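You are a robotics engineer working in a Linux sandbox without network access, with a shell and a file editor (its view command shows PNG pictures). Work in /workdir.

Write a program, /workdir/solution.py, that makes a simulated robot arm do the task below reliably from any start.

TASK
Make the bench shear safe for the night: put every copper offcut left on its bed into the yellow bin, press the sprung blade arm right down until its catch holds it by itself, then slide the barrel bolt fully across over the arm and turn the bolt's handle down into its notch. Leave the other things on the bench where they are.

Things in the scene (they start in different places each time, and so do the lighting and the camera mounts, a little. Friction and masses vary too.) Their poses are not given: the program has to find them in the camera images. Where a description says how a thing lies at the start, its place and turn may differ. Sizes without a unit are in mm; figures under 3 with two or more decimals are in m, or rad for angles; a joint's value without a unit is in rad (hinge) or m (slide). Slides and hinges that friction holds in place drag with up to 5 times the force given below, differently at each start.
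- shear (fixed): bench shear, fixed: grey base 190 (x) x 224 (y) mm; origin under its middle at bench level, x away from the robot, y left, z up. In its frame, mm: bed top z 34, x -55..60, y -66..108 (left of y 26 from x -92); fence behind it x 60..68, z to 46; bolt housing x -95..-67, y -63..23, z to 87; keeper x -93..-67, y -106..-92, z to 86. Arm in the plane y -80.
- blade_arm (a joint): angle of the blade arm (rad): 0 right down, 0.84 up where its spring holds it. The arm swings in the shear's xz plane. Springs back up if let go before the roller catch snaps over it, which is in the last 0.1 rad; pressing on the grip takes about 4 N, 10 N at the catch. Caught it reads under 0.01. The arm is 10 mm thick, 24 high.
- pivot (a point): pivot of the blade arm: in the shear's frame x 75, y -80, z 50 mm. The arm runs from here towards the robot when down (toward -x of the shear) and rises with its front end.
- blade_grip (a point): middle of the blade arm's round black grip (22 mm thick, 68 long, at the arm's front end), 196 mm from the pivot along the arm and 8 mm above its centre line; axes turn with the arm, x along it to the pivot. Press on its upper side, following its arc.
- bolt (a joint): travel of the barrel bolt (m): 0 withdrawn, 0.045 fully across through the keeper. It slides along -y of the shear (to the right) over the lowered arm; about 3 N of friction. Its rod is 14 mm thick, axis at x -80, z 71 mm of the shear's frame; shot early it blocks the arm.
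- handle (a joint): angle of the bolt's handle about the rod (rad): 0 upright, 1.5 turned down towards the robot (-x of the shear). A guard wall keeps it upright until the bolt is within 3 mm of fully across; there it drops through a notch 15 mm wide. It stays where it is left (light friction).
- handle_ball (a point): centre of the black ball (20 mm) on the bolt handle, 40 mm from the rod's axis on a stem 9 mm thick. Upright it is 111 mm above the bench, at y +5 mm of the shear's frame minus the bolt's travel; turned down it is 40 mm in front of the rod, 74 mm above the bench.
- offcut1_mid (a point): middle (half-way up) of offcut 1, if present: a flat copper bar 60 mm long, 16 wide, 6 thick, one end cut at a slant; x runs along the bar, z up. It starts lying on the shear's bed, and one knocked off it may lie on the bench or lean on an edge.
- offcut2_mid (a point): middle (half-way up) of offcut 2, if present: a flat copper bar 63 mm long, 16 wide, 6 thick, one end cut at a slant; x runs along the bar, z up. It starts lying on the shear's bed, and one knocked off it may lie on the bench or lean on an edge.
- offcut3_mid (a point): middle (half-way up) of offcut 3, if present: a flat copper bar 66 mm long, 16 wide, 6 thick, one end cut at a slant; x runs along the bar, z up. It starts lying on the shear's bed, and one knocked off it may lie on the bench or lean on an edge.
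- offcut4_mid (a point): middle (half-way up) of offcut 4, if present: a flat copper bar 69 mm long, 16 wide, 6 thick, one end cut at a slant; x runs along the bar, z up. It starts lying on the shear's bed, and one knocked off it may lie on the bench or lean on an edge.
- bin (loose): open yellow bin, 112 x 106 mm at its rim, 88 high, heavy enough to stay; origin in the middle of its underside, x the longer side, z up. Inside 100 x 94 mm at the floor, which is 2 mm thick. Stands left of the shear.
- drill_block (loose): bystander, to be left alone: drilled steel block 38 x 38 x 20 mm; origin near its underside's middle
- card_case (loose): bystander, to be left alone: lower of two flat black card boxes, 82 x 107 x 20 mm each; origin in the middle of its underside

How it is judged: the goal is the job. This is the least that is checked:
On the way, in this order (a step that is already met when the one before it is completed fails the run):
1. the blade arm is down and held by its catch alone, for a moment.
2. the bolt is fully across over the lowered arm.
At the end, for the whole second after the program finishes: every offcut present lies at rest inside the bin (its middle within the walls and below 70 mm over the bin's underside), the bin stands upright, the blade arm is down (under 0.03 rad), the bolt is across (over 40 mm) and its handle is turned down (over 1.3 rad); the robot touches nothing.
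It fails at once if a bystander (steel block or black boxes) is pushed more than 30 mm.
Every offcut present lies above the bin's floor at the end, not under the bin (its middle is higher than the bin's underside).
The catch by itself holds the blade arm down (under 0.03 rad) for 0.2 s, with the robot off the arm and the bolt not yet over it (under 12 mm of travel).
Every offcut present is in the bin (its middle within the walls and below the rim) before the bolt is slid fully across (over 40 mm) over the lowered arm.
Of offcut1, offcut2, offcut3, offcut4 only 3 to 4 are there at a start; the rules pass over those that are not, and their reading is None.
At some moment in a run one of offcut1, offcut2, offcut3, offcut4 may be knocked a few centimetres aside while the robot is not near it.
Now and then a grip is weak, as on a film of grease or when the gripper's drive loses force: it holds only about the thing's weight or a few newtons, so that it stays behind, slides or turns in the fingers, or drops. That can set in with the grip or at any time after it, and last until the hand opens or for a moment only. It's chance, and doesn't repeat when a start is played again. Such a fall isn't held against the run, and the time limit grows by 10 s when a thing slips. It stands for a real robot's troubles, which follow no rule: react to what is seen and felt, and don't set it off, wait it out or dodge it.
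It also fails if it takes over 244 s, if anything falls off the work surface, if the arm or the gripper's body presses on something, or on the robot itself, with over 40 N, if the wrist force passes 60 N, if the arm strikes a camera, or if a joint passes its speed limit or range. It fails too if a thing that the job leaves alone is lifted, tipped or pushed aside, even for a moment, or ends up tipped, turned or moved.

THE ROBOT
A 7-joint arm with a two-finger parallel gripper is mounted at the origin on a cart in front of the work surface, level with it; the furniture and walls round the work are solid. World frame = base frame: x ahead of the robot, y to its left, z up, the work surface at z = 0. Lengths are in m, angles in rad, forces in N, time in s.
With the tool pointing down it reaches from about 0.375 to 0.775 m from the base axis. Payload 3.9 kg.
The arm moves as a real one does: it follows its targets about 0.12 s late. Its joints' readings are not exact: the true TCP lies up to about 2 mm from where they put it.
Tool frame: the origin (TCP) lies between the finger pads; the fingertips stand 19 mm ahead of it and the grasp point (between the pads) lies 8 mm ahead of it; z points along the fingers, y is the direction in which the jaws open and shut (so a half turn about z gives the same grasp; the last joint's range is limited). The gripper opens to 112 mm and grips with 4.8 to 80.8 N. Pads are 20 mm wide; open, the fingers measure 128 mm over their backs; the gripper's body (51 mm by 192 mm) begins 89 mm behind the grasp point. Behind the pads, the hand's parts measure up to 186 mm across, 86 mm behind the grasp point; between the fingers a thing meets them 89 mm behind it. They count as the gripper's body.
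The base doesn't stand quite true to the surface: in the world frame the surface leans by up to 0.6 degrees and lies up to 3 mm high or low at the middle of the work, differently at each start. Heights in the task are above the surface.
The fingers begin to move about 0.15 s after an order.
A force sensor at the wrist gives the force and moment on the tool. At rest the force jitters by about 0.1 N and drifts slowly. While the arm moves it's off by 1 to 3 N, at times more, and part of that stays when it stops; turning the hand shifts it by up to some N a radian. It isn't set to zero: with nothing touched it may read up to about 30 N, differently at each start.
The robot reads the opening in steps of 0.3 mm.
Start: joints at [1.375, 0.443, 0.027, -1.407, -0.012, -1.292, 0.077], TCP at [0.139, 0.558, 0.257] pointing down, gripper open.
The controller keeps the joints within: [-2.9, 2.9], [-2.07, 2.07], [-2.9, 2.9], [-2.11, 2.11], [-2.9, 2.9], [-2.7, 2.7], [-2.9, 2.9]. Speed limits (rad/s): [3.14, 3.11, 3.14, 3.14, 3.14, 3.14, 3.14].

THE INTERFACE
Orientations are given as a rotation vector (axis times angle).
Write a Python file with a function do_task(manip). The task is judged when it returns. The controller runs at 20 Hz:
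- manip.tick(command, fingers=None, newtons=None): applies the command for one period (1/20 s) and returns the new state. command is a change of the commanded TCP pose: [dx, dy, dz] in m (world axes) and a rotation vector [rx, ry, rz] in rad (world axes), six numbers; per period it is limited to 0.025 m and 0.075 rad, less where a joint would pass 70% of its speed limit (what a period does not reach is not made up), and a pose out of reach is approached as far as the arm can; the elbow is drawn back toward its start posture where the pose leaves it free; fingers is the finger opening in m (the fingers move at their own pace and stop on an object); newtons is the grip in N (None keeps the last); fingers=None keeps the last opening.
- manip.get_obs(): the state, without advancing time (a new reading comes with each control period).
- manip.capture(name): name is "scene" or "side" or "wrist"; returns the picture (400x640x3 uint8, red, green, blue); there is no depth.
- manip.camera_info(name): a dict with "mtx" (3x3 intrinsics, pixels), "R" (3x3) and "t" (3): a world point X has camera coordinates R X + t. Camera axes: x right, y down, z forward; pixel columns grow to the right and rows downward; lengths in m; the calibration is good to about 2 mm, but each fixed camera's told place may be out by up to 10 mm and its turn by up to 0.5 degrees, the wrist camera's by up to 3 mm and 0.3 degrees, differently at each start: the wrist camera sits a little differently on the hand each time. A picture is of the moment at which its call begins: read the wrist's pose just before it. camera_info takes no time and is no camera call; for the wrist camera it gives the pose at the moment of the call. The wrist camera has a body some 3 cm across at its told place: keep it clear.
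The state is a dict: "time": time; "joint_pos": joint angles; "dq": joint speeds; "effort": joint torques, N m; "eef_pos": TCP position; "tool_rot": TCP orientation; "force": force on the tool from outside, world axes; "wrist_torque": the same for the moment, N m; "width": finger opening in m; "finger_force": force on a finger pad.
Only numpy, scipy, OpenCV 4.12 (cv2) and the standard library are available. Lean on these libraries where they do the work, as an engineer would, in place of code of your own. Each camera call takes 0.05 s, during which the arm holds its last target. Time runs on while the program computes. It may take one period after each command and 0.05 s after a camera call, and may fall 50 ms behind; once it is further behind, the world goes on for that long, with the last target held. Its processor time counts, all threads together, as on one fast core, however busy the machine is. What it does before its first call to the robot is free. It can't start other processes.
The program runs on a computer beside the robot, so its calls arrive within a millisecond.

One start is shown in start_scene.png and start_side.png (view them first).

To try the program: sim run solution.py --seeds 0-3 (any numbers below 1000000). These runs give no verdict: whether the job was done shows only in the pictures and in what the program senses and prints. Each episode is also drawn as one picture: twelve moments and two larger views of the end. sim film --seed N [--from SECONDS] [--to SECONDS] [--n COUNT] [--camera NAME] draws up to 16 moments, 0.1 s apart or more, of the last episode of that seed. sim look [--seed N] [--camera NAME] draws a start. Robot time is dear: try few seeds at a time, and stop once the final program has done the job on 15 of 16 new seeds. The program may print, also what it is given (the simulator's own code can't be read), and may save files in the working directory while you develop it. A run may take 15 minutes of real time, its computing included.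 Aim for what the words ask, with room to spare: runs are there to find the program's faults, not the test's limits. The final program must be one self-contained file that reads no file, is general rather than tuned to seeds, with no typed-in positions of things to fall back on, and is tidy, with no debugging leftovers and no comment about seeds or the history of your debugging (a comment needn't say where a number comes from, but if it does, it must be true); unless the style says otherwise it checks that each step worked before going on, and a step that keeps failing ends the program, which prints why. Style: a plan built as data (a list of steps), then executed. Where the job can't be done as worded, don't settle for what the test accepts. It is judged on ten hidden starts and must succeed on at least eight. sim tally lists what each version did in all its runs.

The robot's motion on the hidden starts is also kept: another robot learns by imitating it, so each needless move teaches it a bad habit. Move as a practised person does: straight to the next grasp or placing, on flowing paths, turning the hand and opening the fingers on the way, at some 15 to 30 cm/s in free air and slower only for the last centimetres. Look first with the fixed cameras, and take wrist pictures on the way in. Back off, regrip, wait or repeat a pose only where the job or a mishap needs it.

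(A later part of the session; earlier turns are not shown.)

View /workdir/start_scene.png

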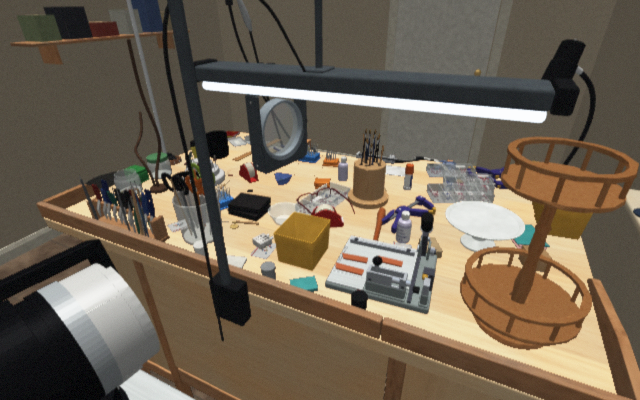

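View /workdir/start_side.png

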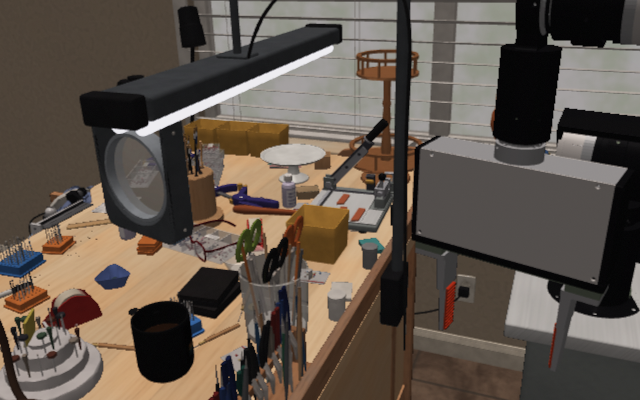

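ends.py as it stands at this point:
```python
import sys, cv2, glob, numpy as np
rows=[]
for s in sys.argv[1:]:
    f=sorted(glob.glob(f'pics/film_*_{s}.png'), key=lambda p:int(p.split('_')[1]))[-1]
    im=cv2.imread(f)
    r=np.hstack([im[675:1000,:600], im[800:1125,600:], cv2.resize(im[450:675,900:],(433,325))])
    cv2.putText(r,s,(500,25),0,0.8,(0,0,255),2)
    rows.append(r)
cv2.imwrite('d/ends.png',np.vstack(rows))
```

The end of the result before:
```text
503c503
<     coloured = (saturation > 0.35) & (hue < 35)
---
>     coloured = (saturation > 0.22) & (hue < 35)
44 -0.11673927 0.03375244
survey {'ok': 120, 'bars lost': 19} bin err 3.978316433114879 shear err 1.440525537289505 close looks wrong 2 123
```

```bash
cd /workdir && md5sum solution.py; sim run solution.py --seeds 600-603 | grep -v drawn && python3 ends.py 600 601 602 603
```

View /workdir/d/ends.png

```text
9513cd760d78bc3d9bd485562c1bce9f  solution.py
seed 600: ran (36.6 s)
  peaks (forces smoothed over 0.04 s; joint_speed as a share of its limit): {'wrist_N': 26.88, 'joint_speed': 0.32}
  printed:
    Done: offcuts binned, blade arm latched, bolt across, handle down.
seed 601: ran (29.25 s, 0.05 s of it while the program computed)
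  peaks (forces smoothed over 0.04 s; joint_speed as a share of its limit): {'wrist_N': 16.48, 'joint_speed': 0.32}
  printed:
    Done: offcuts binned, blade arm latched, bolt across, handle down.
seed 602: ran (33.1 s)
  peaks (forces smoothed over 0.04 s; joint_speed as a share of its limit): {'wrist_N': 20.26, 'joint_speed': 0.34}
  printed:
    Done: offcuts binned, blade arm latched, bolt across, handle down.
seed 603: ran (29.5 s)
  peaks (forces smoothed over 0.04 s; joint_speed as a share of its limit): {'wrist_N': 21.38, 'joint_speed': 0.34}
  printed:
    Done: offcuts binned, blade arm latched, bolt across, handle down.
4 run
```

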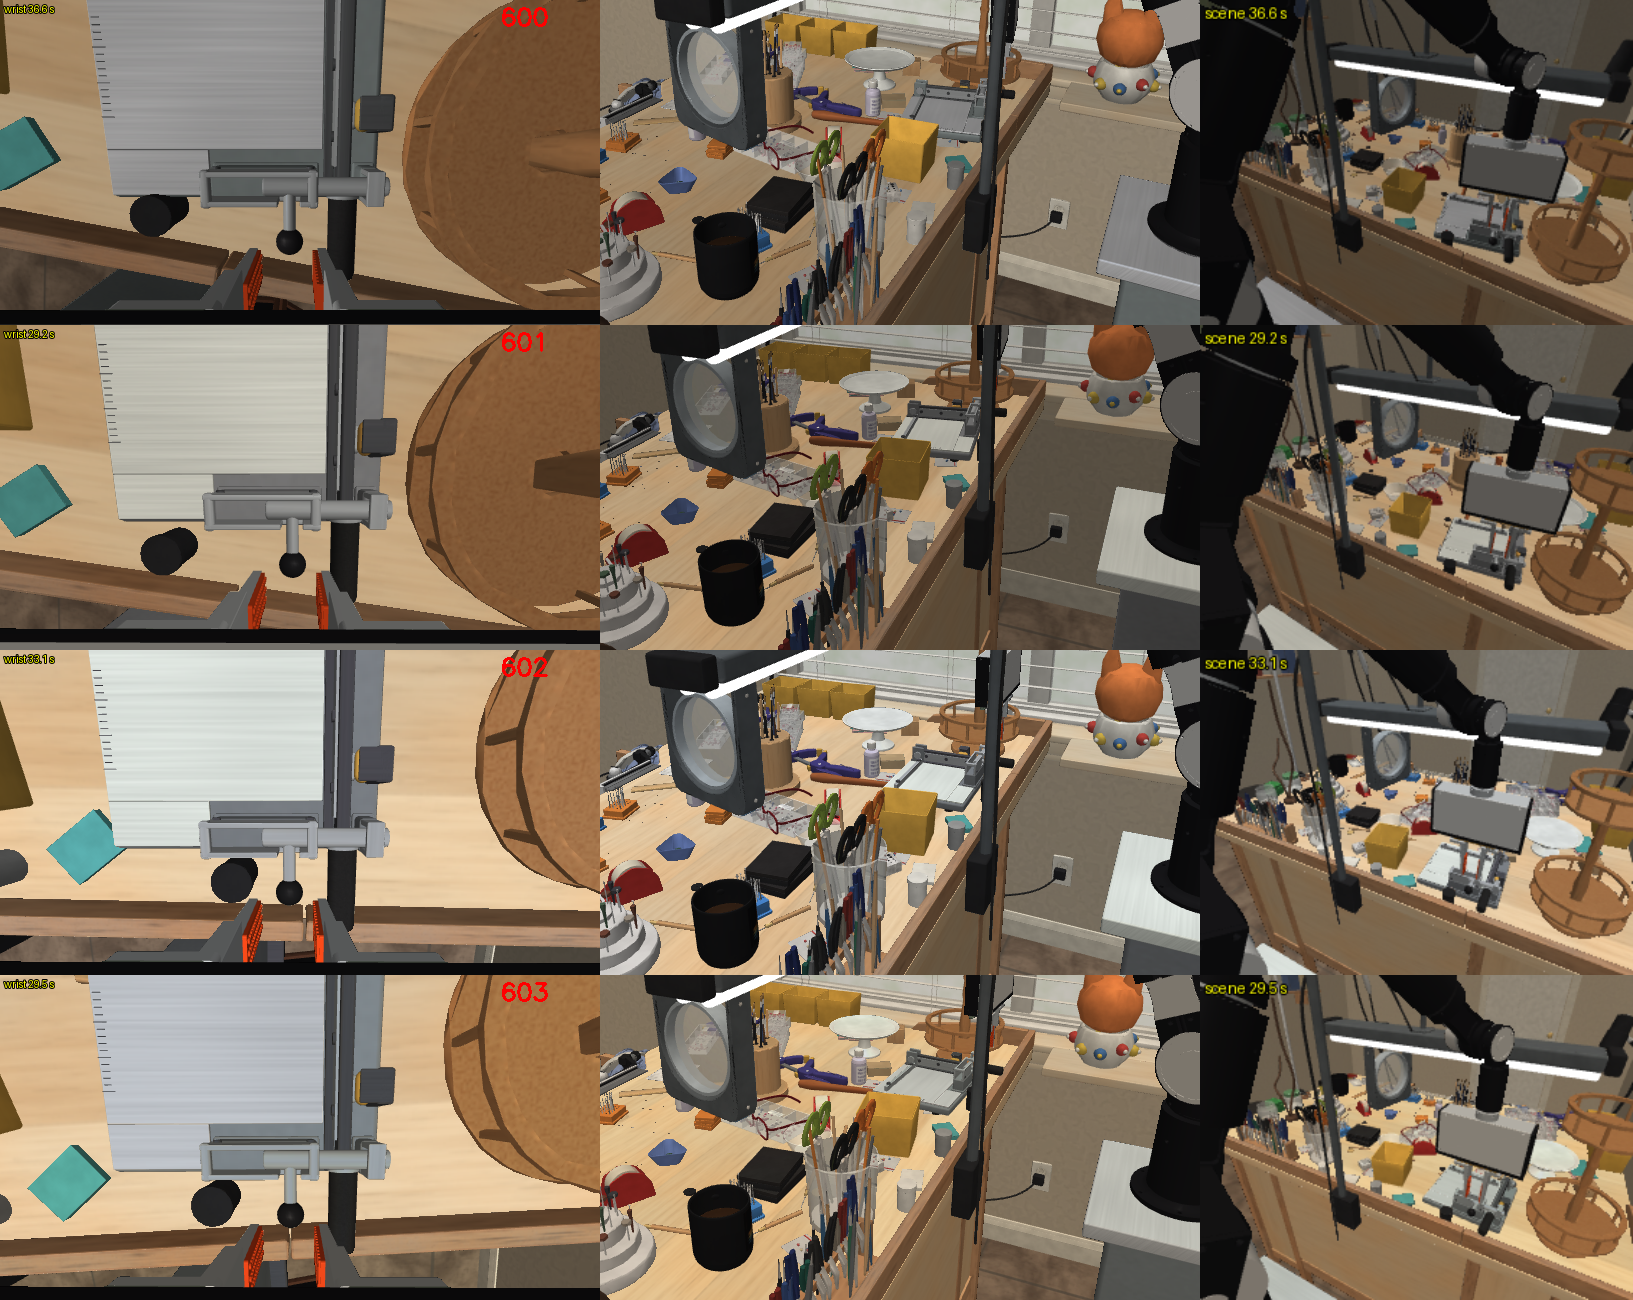

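```bash
cd /workdir && sim run solution.py --seeds 604-607 | grep -v drawn && python3 ends.py 604 605 606 607
```

View /workdir/d/ends.png

```text
seed 604: ran (29.75 s, 0.05 s of it while the program computed)
  peaks (forces smoothed over 0.04 s; joint_speed as a share of its limit): {'wrist_N': 24.58, 'joint_speed': 0.34}
  printed:
    Done: offcuts binned, blade arm latched, bolt across, handle down.
seed 605: ran (36.4 s)
  peaks (forces smoothed over 0.04 s; joint_speed as a share of its limit): {'wrist_N': 19.46, 'joint_speed': 0.34}
  printed:
    bin offcut 4 (if there is one): the offcut slipped out of the fingers
    Done: offcuts binned, blade arm latched, bolt across, handle down.
seed 606: ran (29.56 s, 0.06 s of it while the program computed)
  peaks (forces smoothed over 0.04 s; joint_speed as a share of its limit): {'wrist_N': 19.04, 'joint_speed': 0.34}
  printed:
    Done: offcuts binned, blade arm latched, bolt across, handle down.
seed 607: ran (29.0 s, 0.05 s of it while the program computed)
  peaks (forces smoothed over 0.04 s; joint_speed as a share of its limit): {'wrist_N': 15.95, 'joint_speed': 0.36}
  printed:
    Done: offcuts binned, blade arm latched, bolt across, handle down.
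4 run
```

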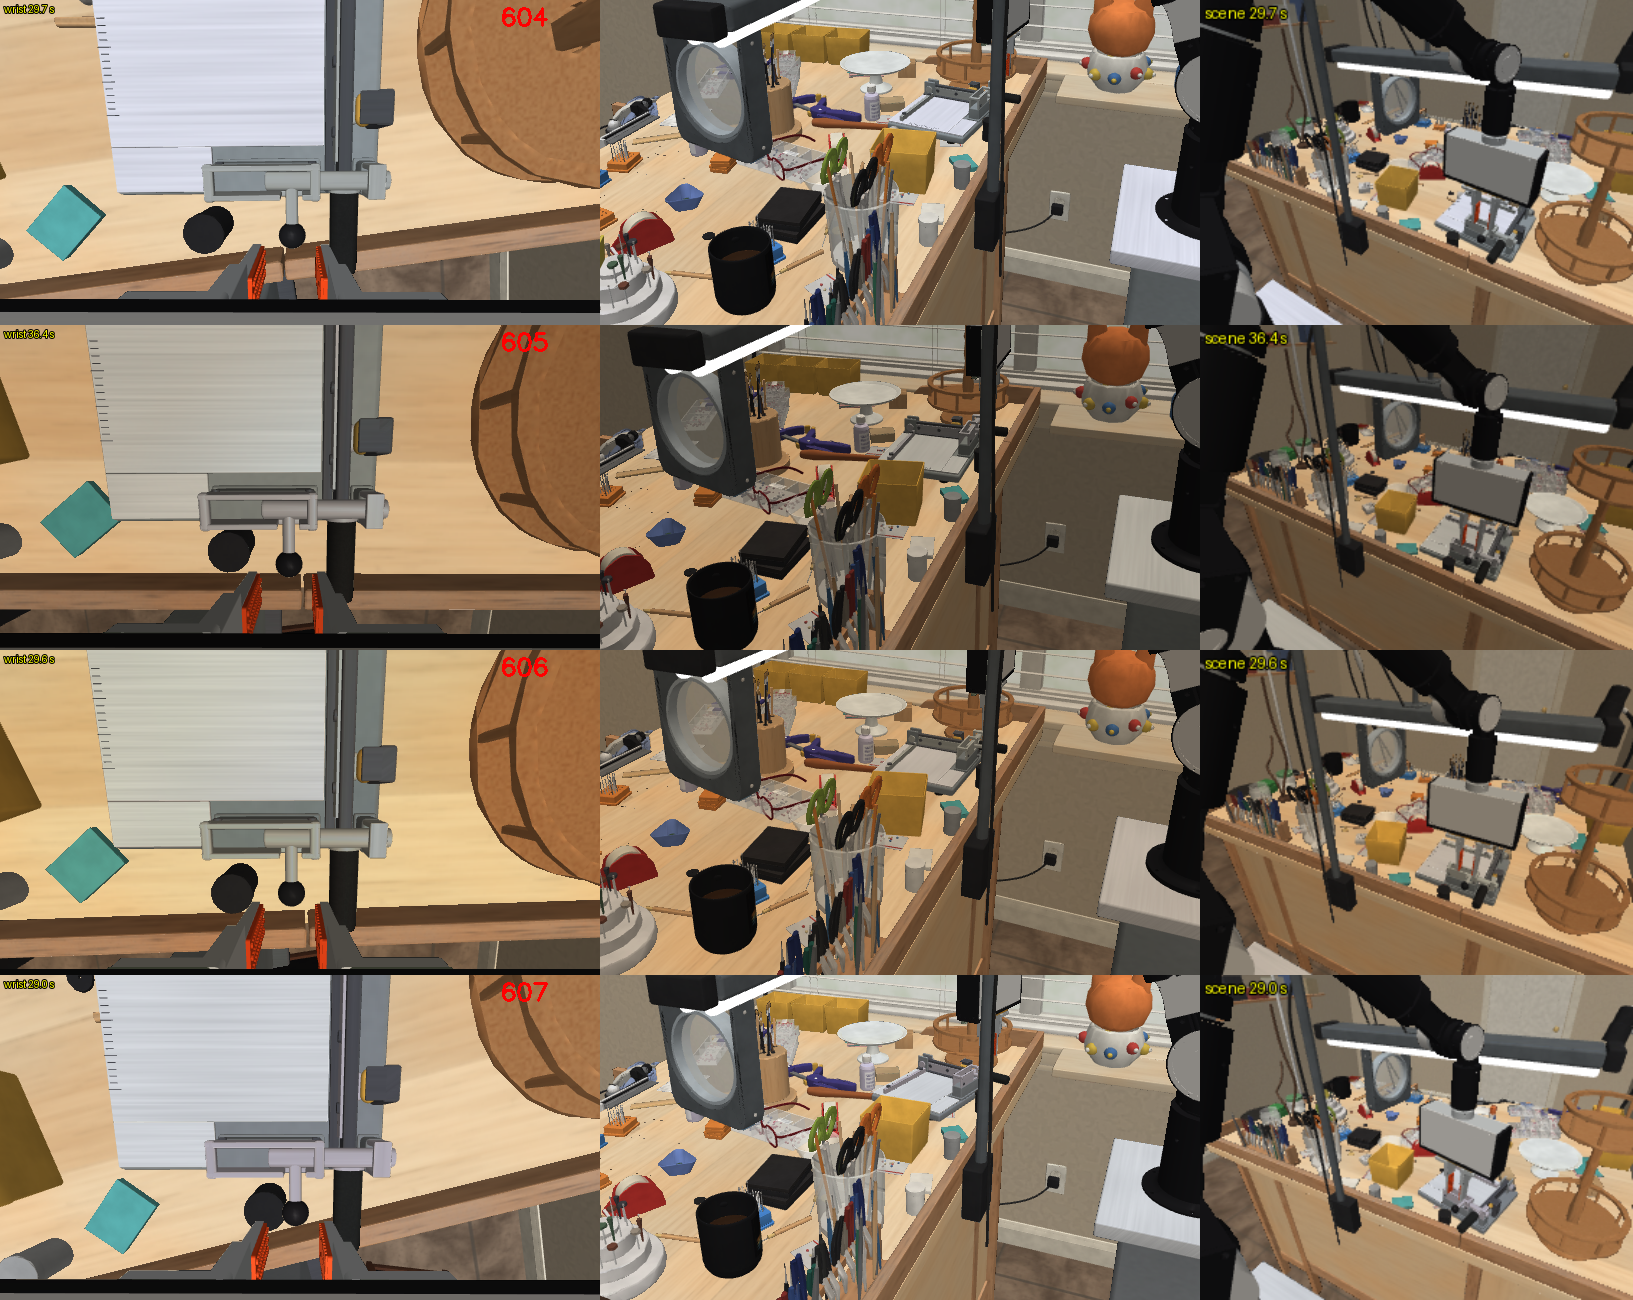

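```bash
cd /workdir && sim run solution.py --seeds 608-611 | grep -v drawn && python3 ends.py 608 609 610 611
```

View /workdir/d/ends.png

```text
seed 608: ran (32.85 s)
  peaks (forces smoothed over 0.04 s; joint_speed as a share of its limit): {'wrist_N': 19.61, 'joint_speed': 0.34}
  printed:
    Done: offcuts binned, blade arm latched, bolt across, handle down.
seed 609: ran (36.6 s)
  peaks (forces smoothed over 0.04 s; joint_speed as a share of its limit): {'wrist_N': 20.57, 'joint_speed': 0.33}
  printed:
    bin offcut 4 (if there is one): the offcut slipped out of the fingers
    Done: offcuts binned, blade arm latched, bolt across, handle down.
seed 610: ran (29.1 s)
  peaks (forces smoothed over 0.04 s; joint_speed as a share of its limit): {'wrist_N': 18.53, 'joint_speed': 0.35}
  printed:
    Done: offcuts binned, blade arm latched, bolt across, handle down.
seed 611: ran (28.75 s, 0.1 s of it while the program computed)
  peaks (forces smoothed over 0.04 s; joint_speed as a share of its limit): {'wrist_N': 19.22, 'joint_speed': 0.35}
  printed:
    Done: offcuts binned, blade arm latched, bolt across, handle down.
4 run
```

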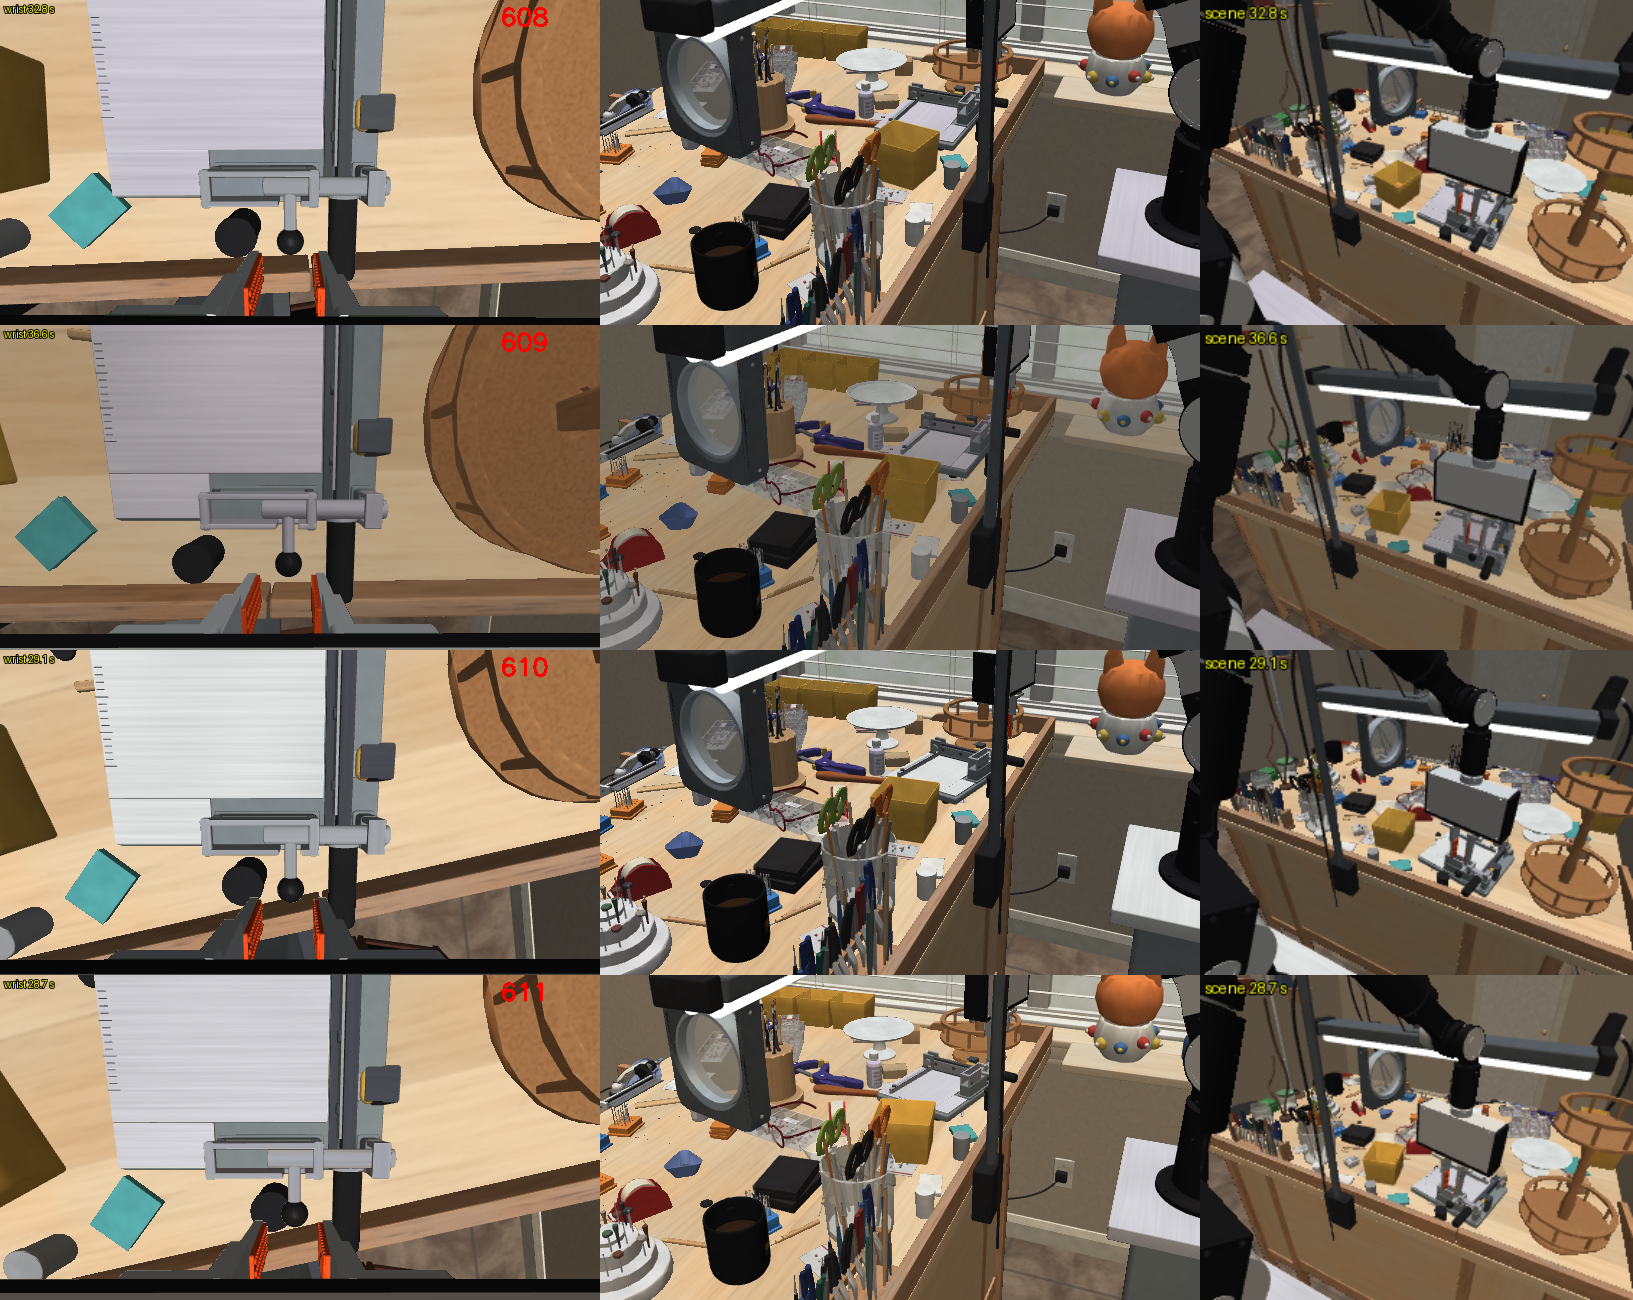

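```bash
cd /workdir && sim run solution.py --seeds 612-615 | grep -v drawn && python3 ends.py 612 613 614 615
```

View /workdir/d/ends.png

```text
seed 612: ran (28.96 s, 0.06 s of it while the program computed)
  peaks (forces smoothed over 0.04 s; joint_speed as a share of its limit): {'wrist_N': 20.0, 'joint_speed': 0.35}
  printed:
    Done: offcuts binned, blade arm latched, bolt across, handle down.
seed 613: ran (33.25 s)
  peaks (forces smoothed over 0.04 s; joint_speed as a share of its limit): {'wrist_N': 23.18, 'joint_speed': 0.34}
  printed:
    Done: offcuts binned, blade arm latched, bolt across, handle down.
seed 614: ran (29.2 s)
  peaks (forces smoothed over 0.04 s; joint_speed as a share of its limit): {'wrist_N': 17.57, 'joint_speed': 0.32}
  printed:
    Done: offcuts binned, blade arm latched, bolt across, handle down.
seed 615: ran (36.8 s)
  peaks (forces smoothed over 0.04 s; joint_speed as a share of its limit): {'wrist_N': 19.6, 'joint_speed': 0.34}
  printed:
    bin offcut 1 (if there is one): the offcut slipped out of the fingers
    Done: offcuts binned, blade arm latched, bolt across, handle down.
4 run
```

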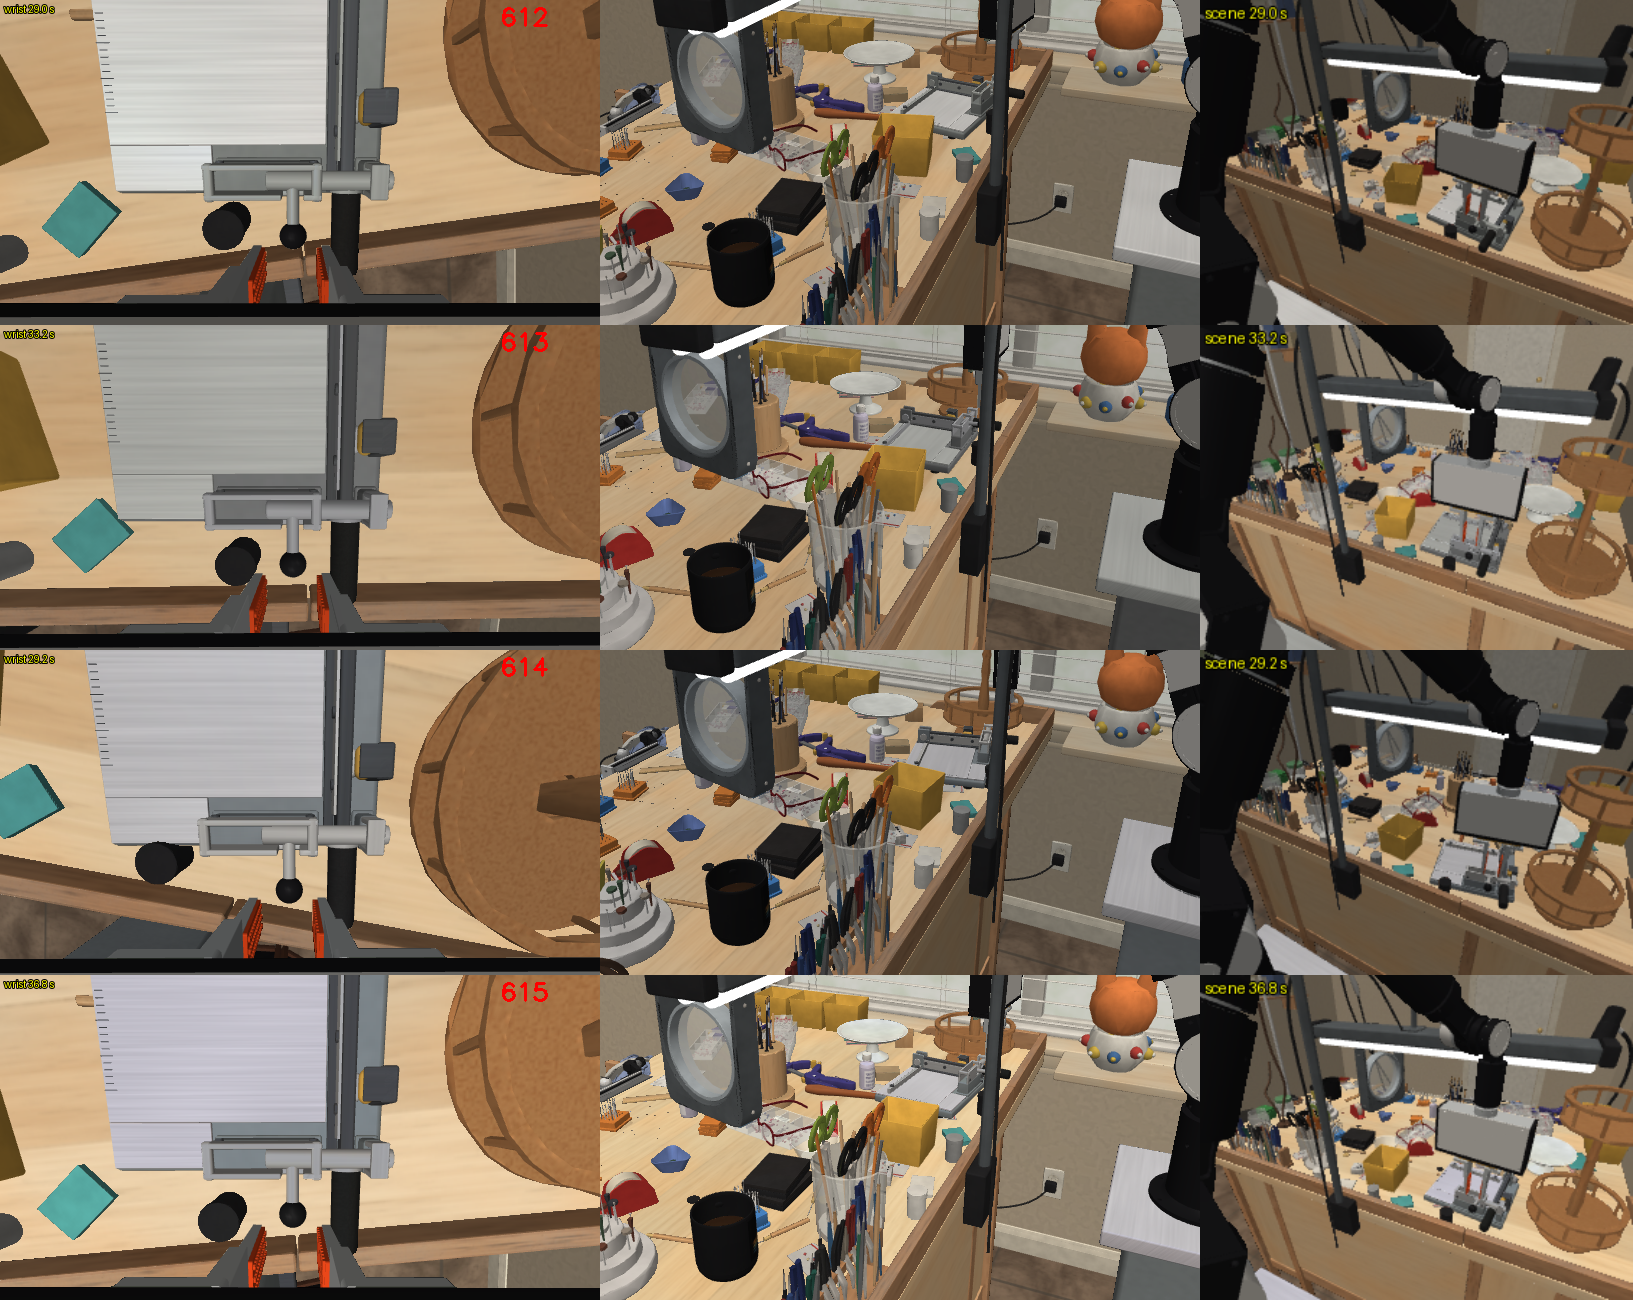

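```bash
cd /workdir && cat > binchk.py <<'E'
import subprocess,cv2,numpy as np
T={600:36.6,601:29.25,602:33.1,603:29.5,604:29.75,605:36.4,606:29.56,607:29.0,608:32.85,609:36.6,610:29.1,611:28.75,612:28.96,613:33.25,614:29.2,615:36.8}
def film(s,a,b,n):
    o=subprocess.run(f'sim film --seed {s} --from {a:.2f} --to {b:.2f} --n {n} --camera wrist',shell=True,capture_output=True,text=True).stdout
    return cv2.imread(o.split('picture:')[1].split()[0])
R=[]
for s,t in T.items():
    a=film(s,4.3,4.7,4);b=film(s,t-11.3,t-10.4,4)
    a=cv2.resize(a,(1200,int(a.shape[0]*1200/a.shape[1])));b=cv2.resize(b,(1200,int(b.shape[0]*1200/b.shape[1])))
    r=np.hstack([a[:160,300:600]]+[b[:160,x+60:x+240] for x in(0,300,600,900)]);cv2.putText(r,str(s),(5,150),0,0.7,(0,0,255),2);R.append(r)
cv2.imwrite('d/a.png',np.hstack([np.vstack(R[:8]),np.vstack(R[8:])]))
E
python3 binchk.py; sim film --seed 600 --from 4.4 --to 25 --n 16 --camera wrist; sim tally | tail -30; md5sum solution.py
```

View /workdir/d/a.png

```text
picture: /workdir/pics/part_41_600.png
versions 1-9: 9 runs
version 10, grab.py: 49 runs, on seeds 0-23,200-223,507; peak wrist force 0 N, highest fall 0 mm, largest shift of a thing to be left alone 0 mm
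version 11, dev.py: 31 runs, on seeds 0-13,20,100-101,205,300,406,500,502; peak wrist force 54 N, highest fall 58 mm, largest shift of a thing to be left alone 0 mm
version 12, dev2.py: 3 runs, on seeds 0-2; peak wrist force 25 N, highest fall 47 mm, largest shift of a thing to be left alone 0 mm
version 13, dev3.py: 2 runs, on seeds 12-13; peak wrist force 13 N, highest fall 41 mm, largest shift of a thing to be left alone 0 mm
version 14, g2.py: 1 runs, on seeds 13; peak wrist force 0 N, highest fall 0 mm, largest shift of a thing to be left alone 0 mm
version 15, dev3.py: 4 runs, on seeds 12; peak wrist force 60 N, highest fall 48 mm, largest shift of a thing to be left alone 0 mm
version 16, dev3.py: 4 runs, on seeds 11-12; peak wrist force 44 N, highest fall 60 mm, largest shift of a thing to be left alone 0 mm
version 17, solution.py: 4 runs, on seeds 100-103; peak wrist force 39 N, highest fall 55 mm, largest shift of a thing to be left alone 0 mm
version 18, solution.py: 4 runs, on seeds 300-303; peak wrist force 34 N, highest fall 50 mm, largest shift of a thing to be left alone 0 mm
version 19, solution.py: 9 runs, on seeds 300,400-407; peak wrist force 29 N, highest fall 60 mm, largest shift of a thing to be left alone 0 mm
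version 20, solution.py: 8 runs, on seeds 500-507; peak wrist force 25 N, highest fall 61 mm, largest shift of a thing to be left alone 0 mm
version 21, solution.py as it stands: 16 runs, on seeds 600-615; peak wrist force 27 N, highest fall 58 mm, largest shift of a thing to be left alone 0 mm
9513cd760d78bc3d9bd485562c1bce9f  solution.py
```

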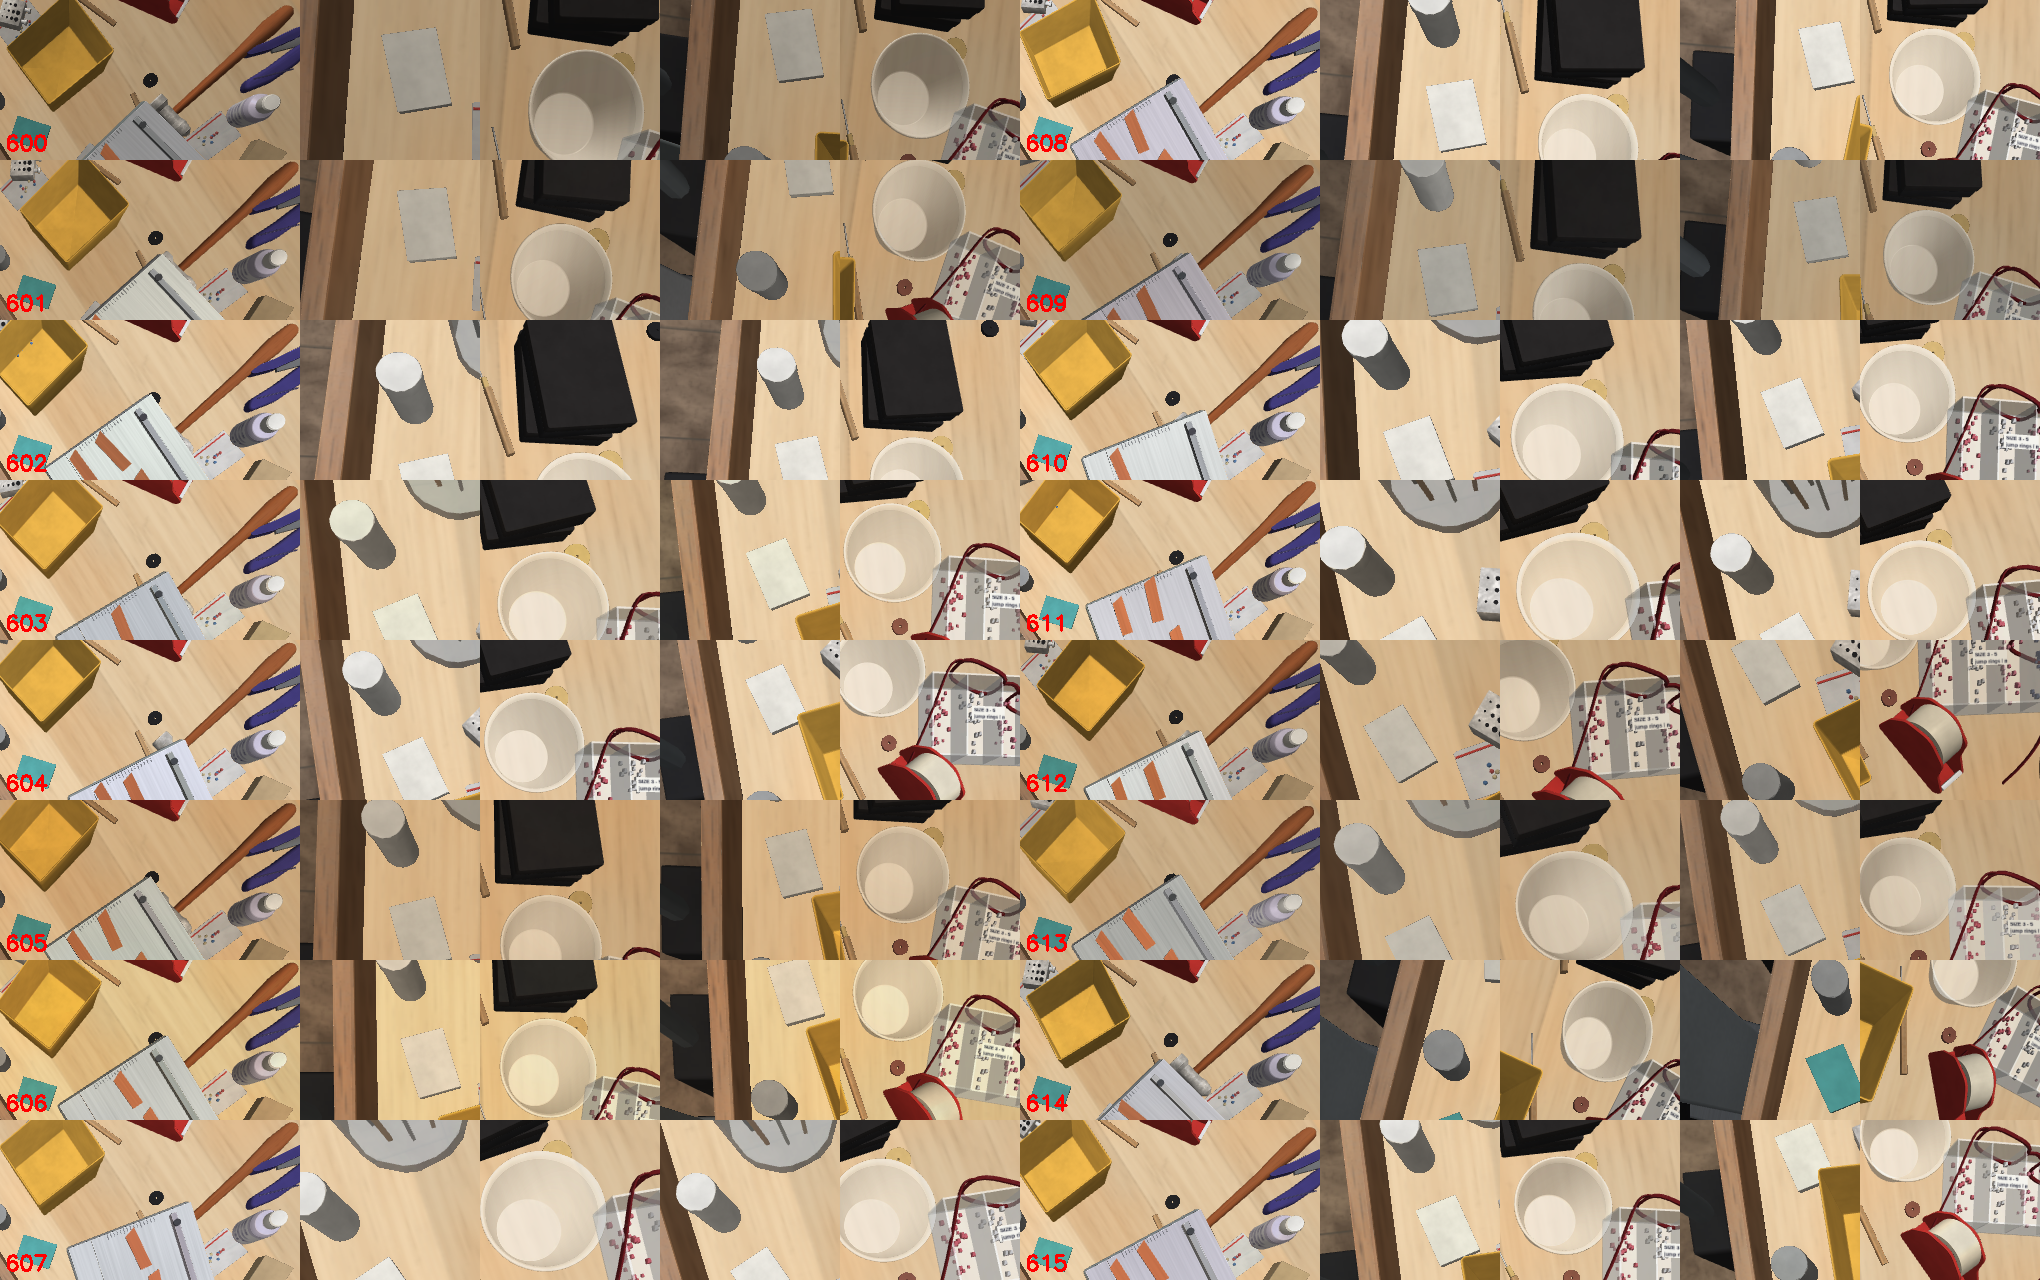

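```bash
cd /workdir && python3 - <<'E'
import cv2,glob,numpy as np
R=[]
for s in range(600,616):
    fs=sorted([f for f in glob.glob(f'pics/part_*_{s}.png') if 'part_41_' not in f],key=lambda p:int(p.split('_')[1]))
    a,b=cv2.imread(fs[-2]),cv2.imread(fs[-1]);h=a.shape[0]//2
    r=np.hstack([cv2.resize(a[h+70:h+300,760:1060],(240,184))]+[cv2.resize(b[y:y+310,x+150:x+450],(178,184)) for x,y in((600,0),(0,h),(600,h))])
    cv2.putText(r,str(s),(5,175),0,0.7,(0,0,255),2);R.append(r)
cv2.imwrite('d/a.png',np.hstack([np.vstack(R[:8]),np.vstack(R[8:])]))
E
```

View /workdir/d/a.png

View /workdir/pics/part_41_600.png

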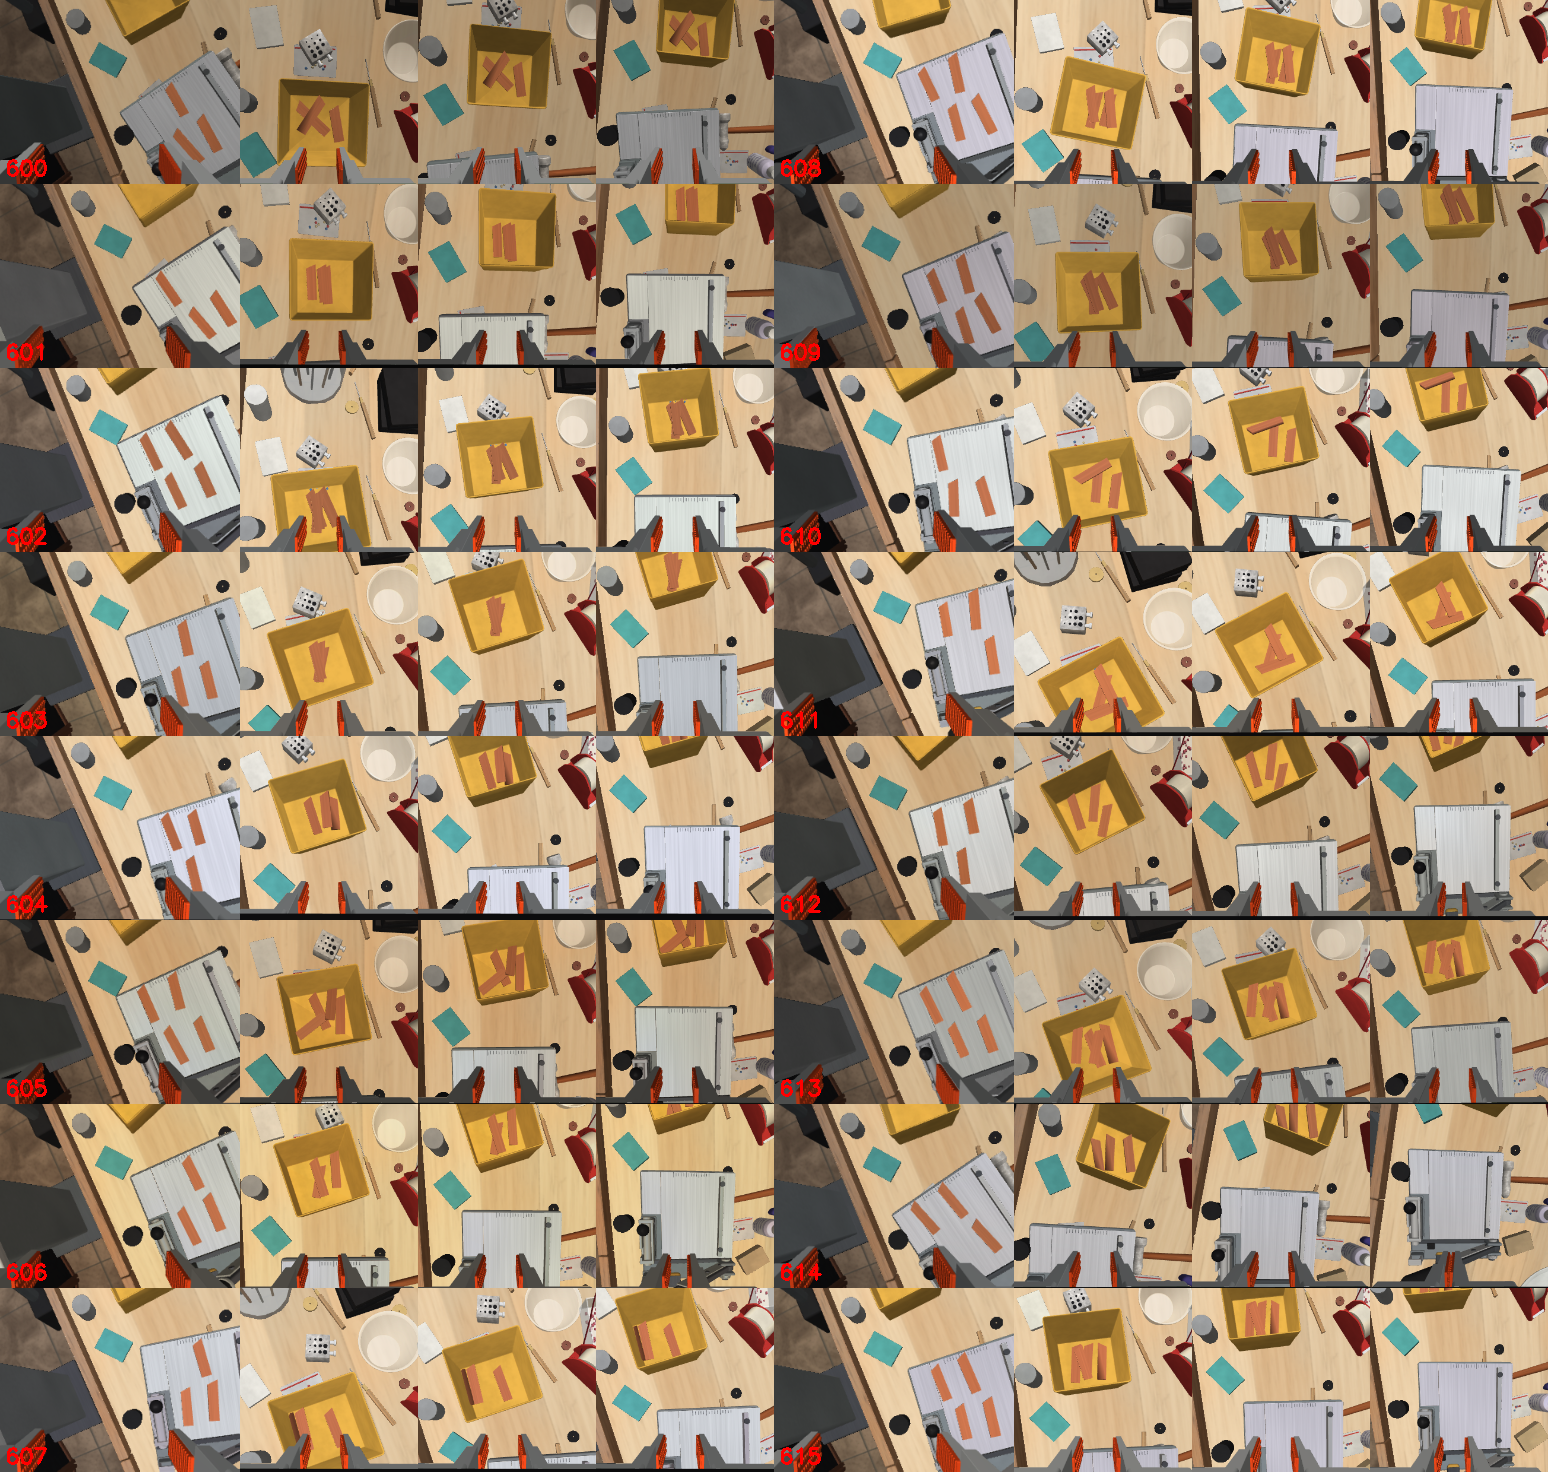

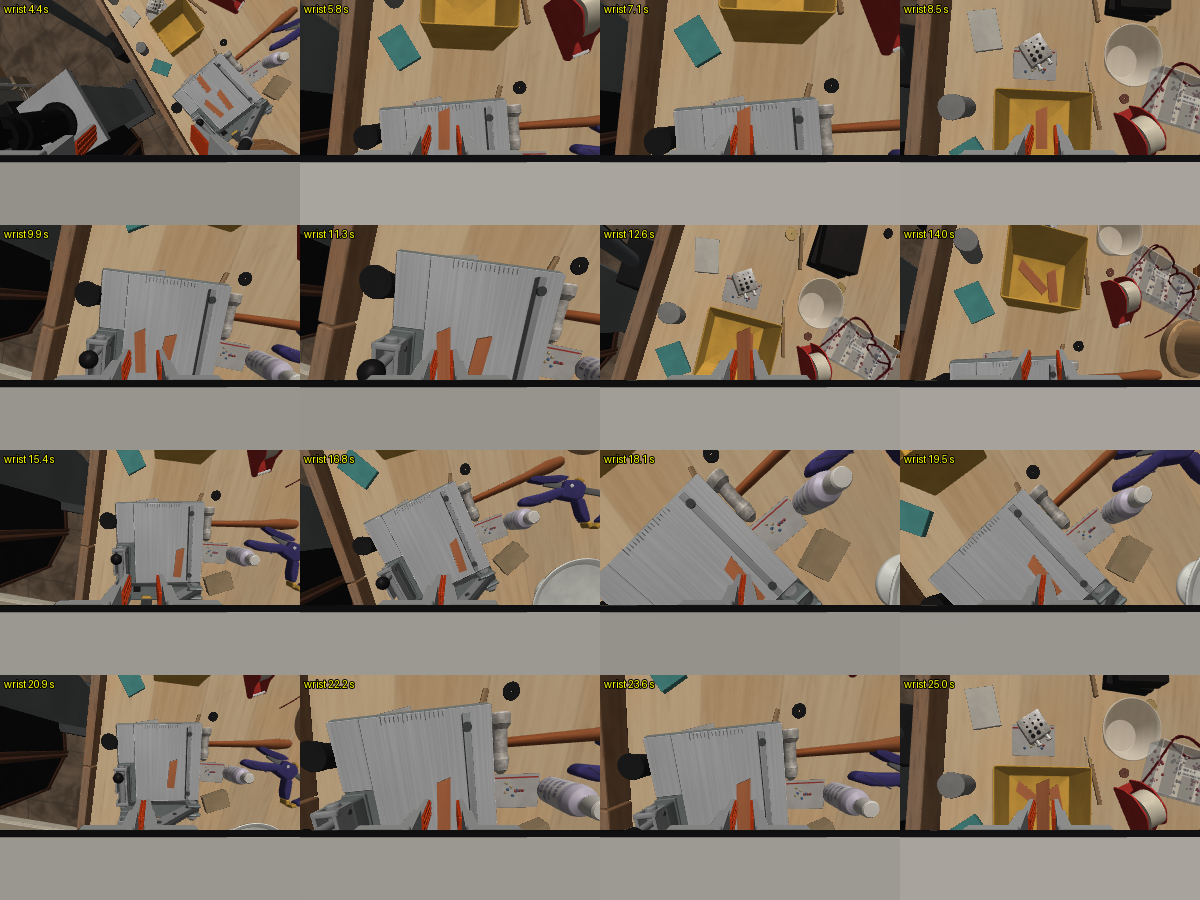

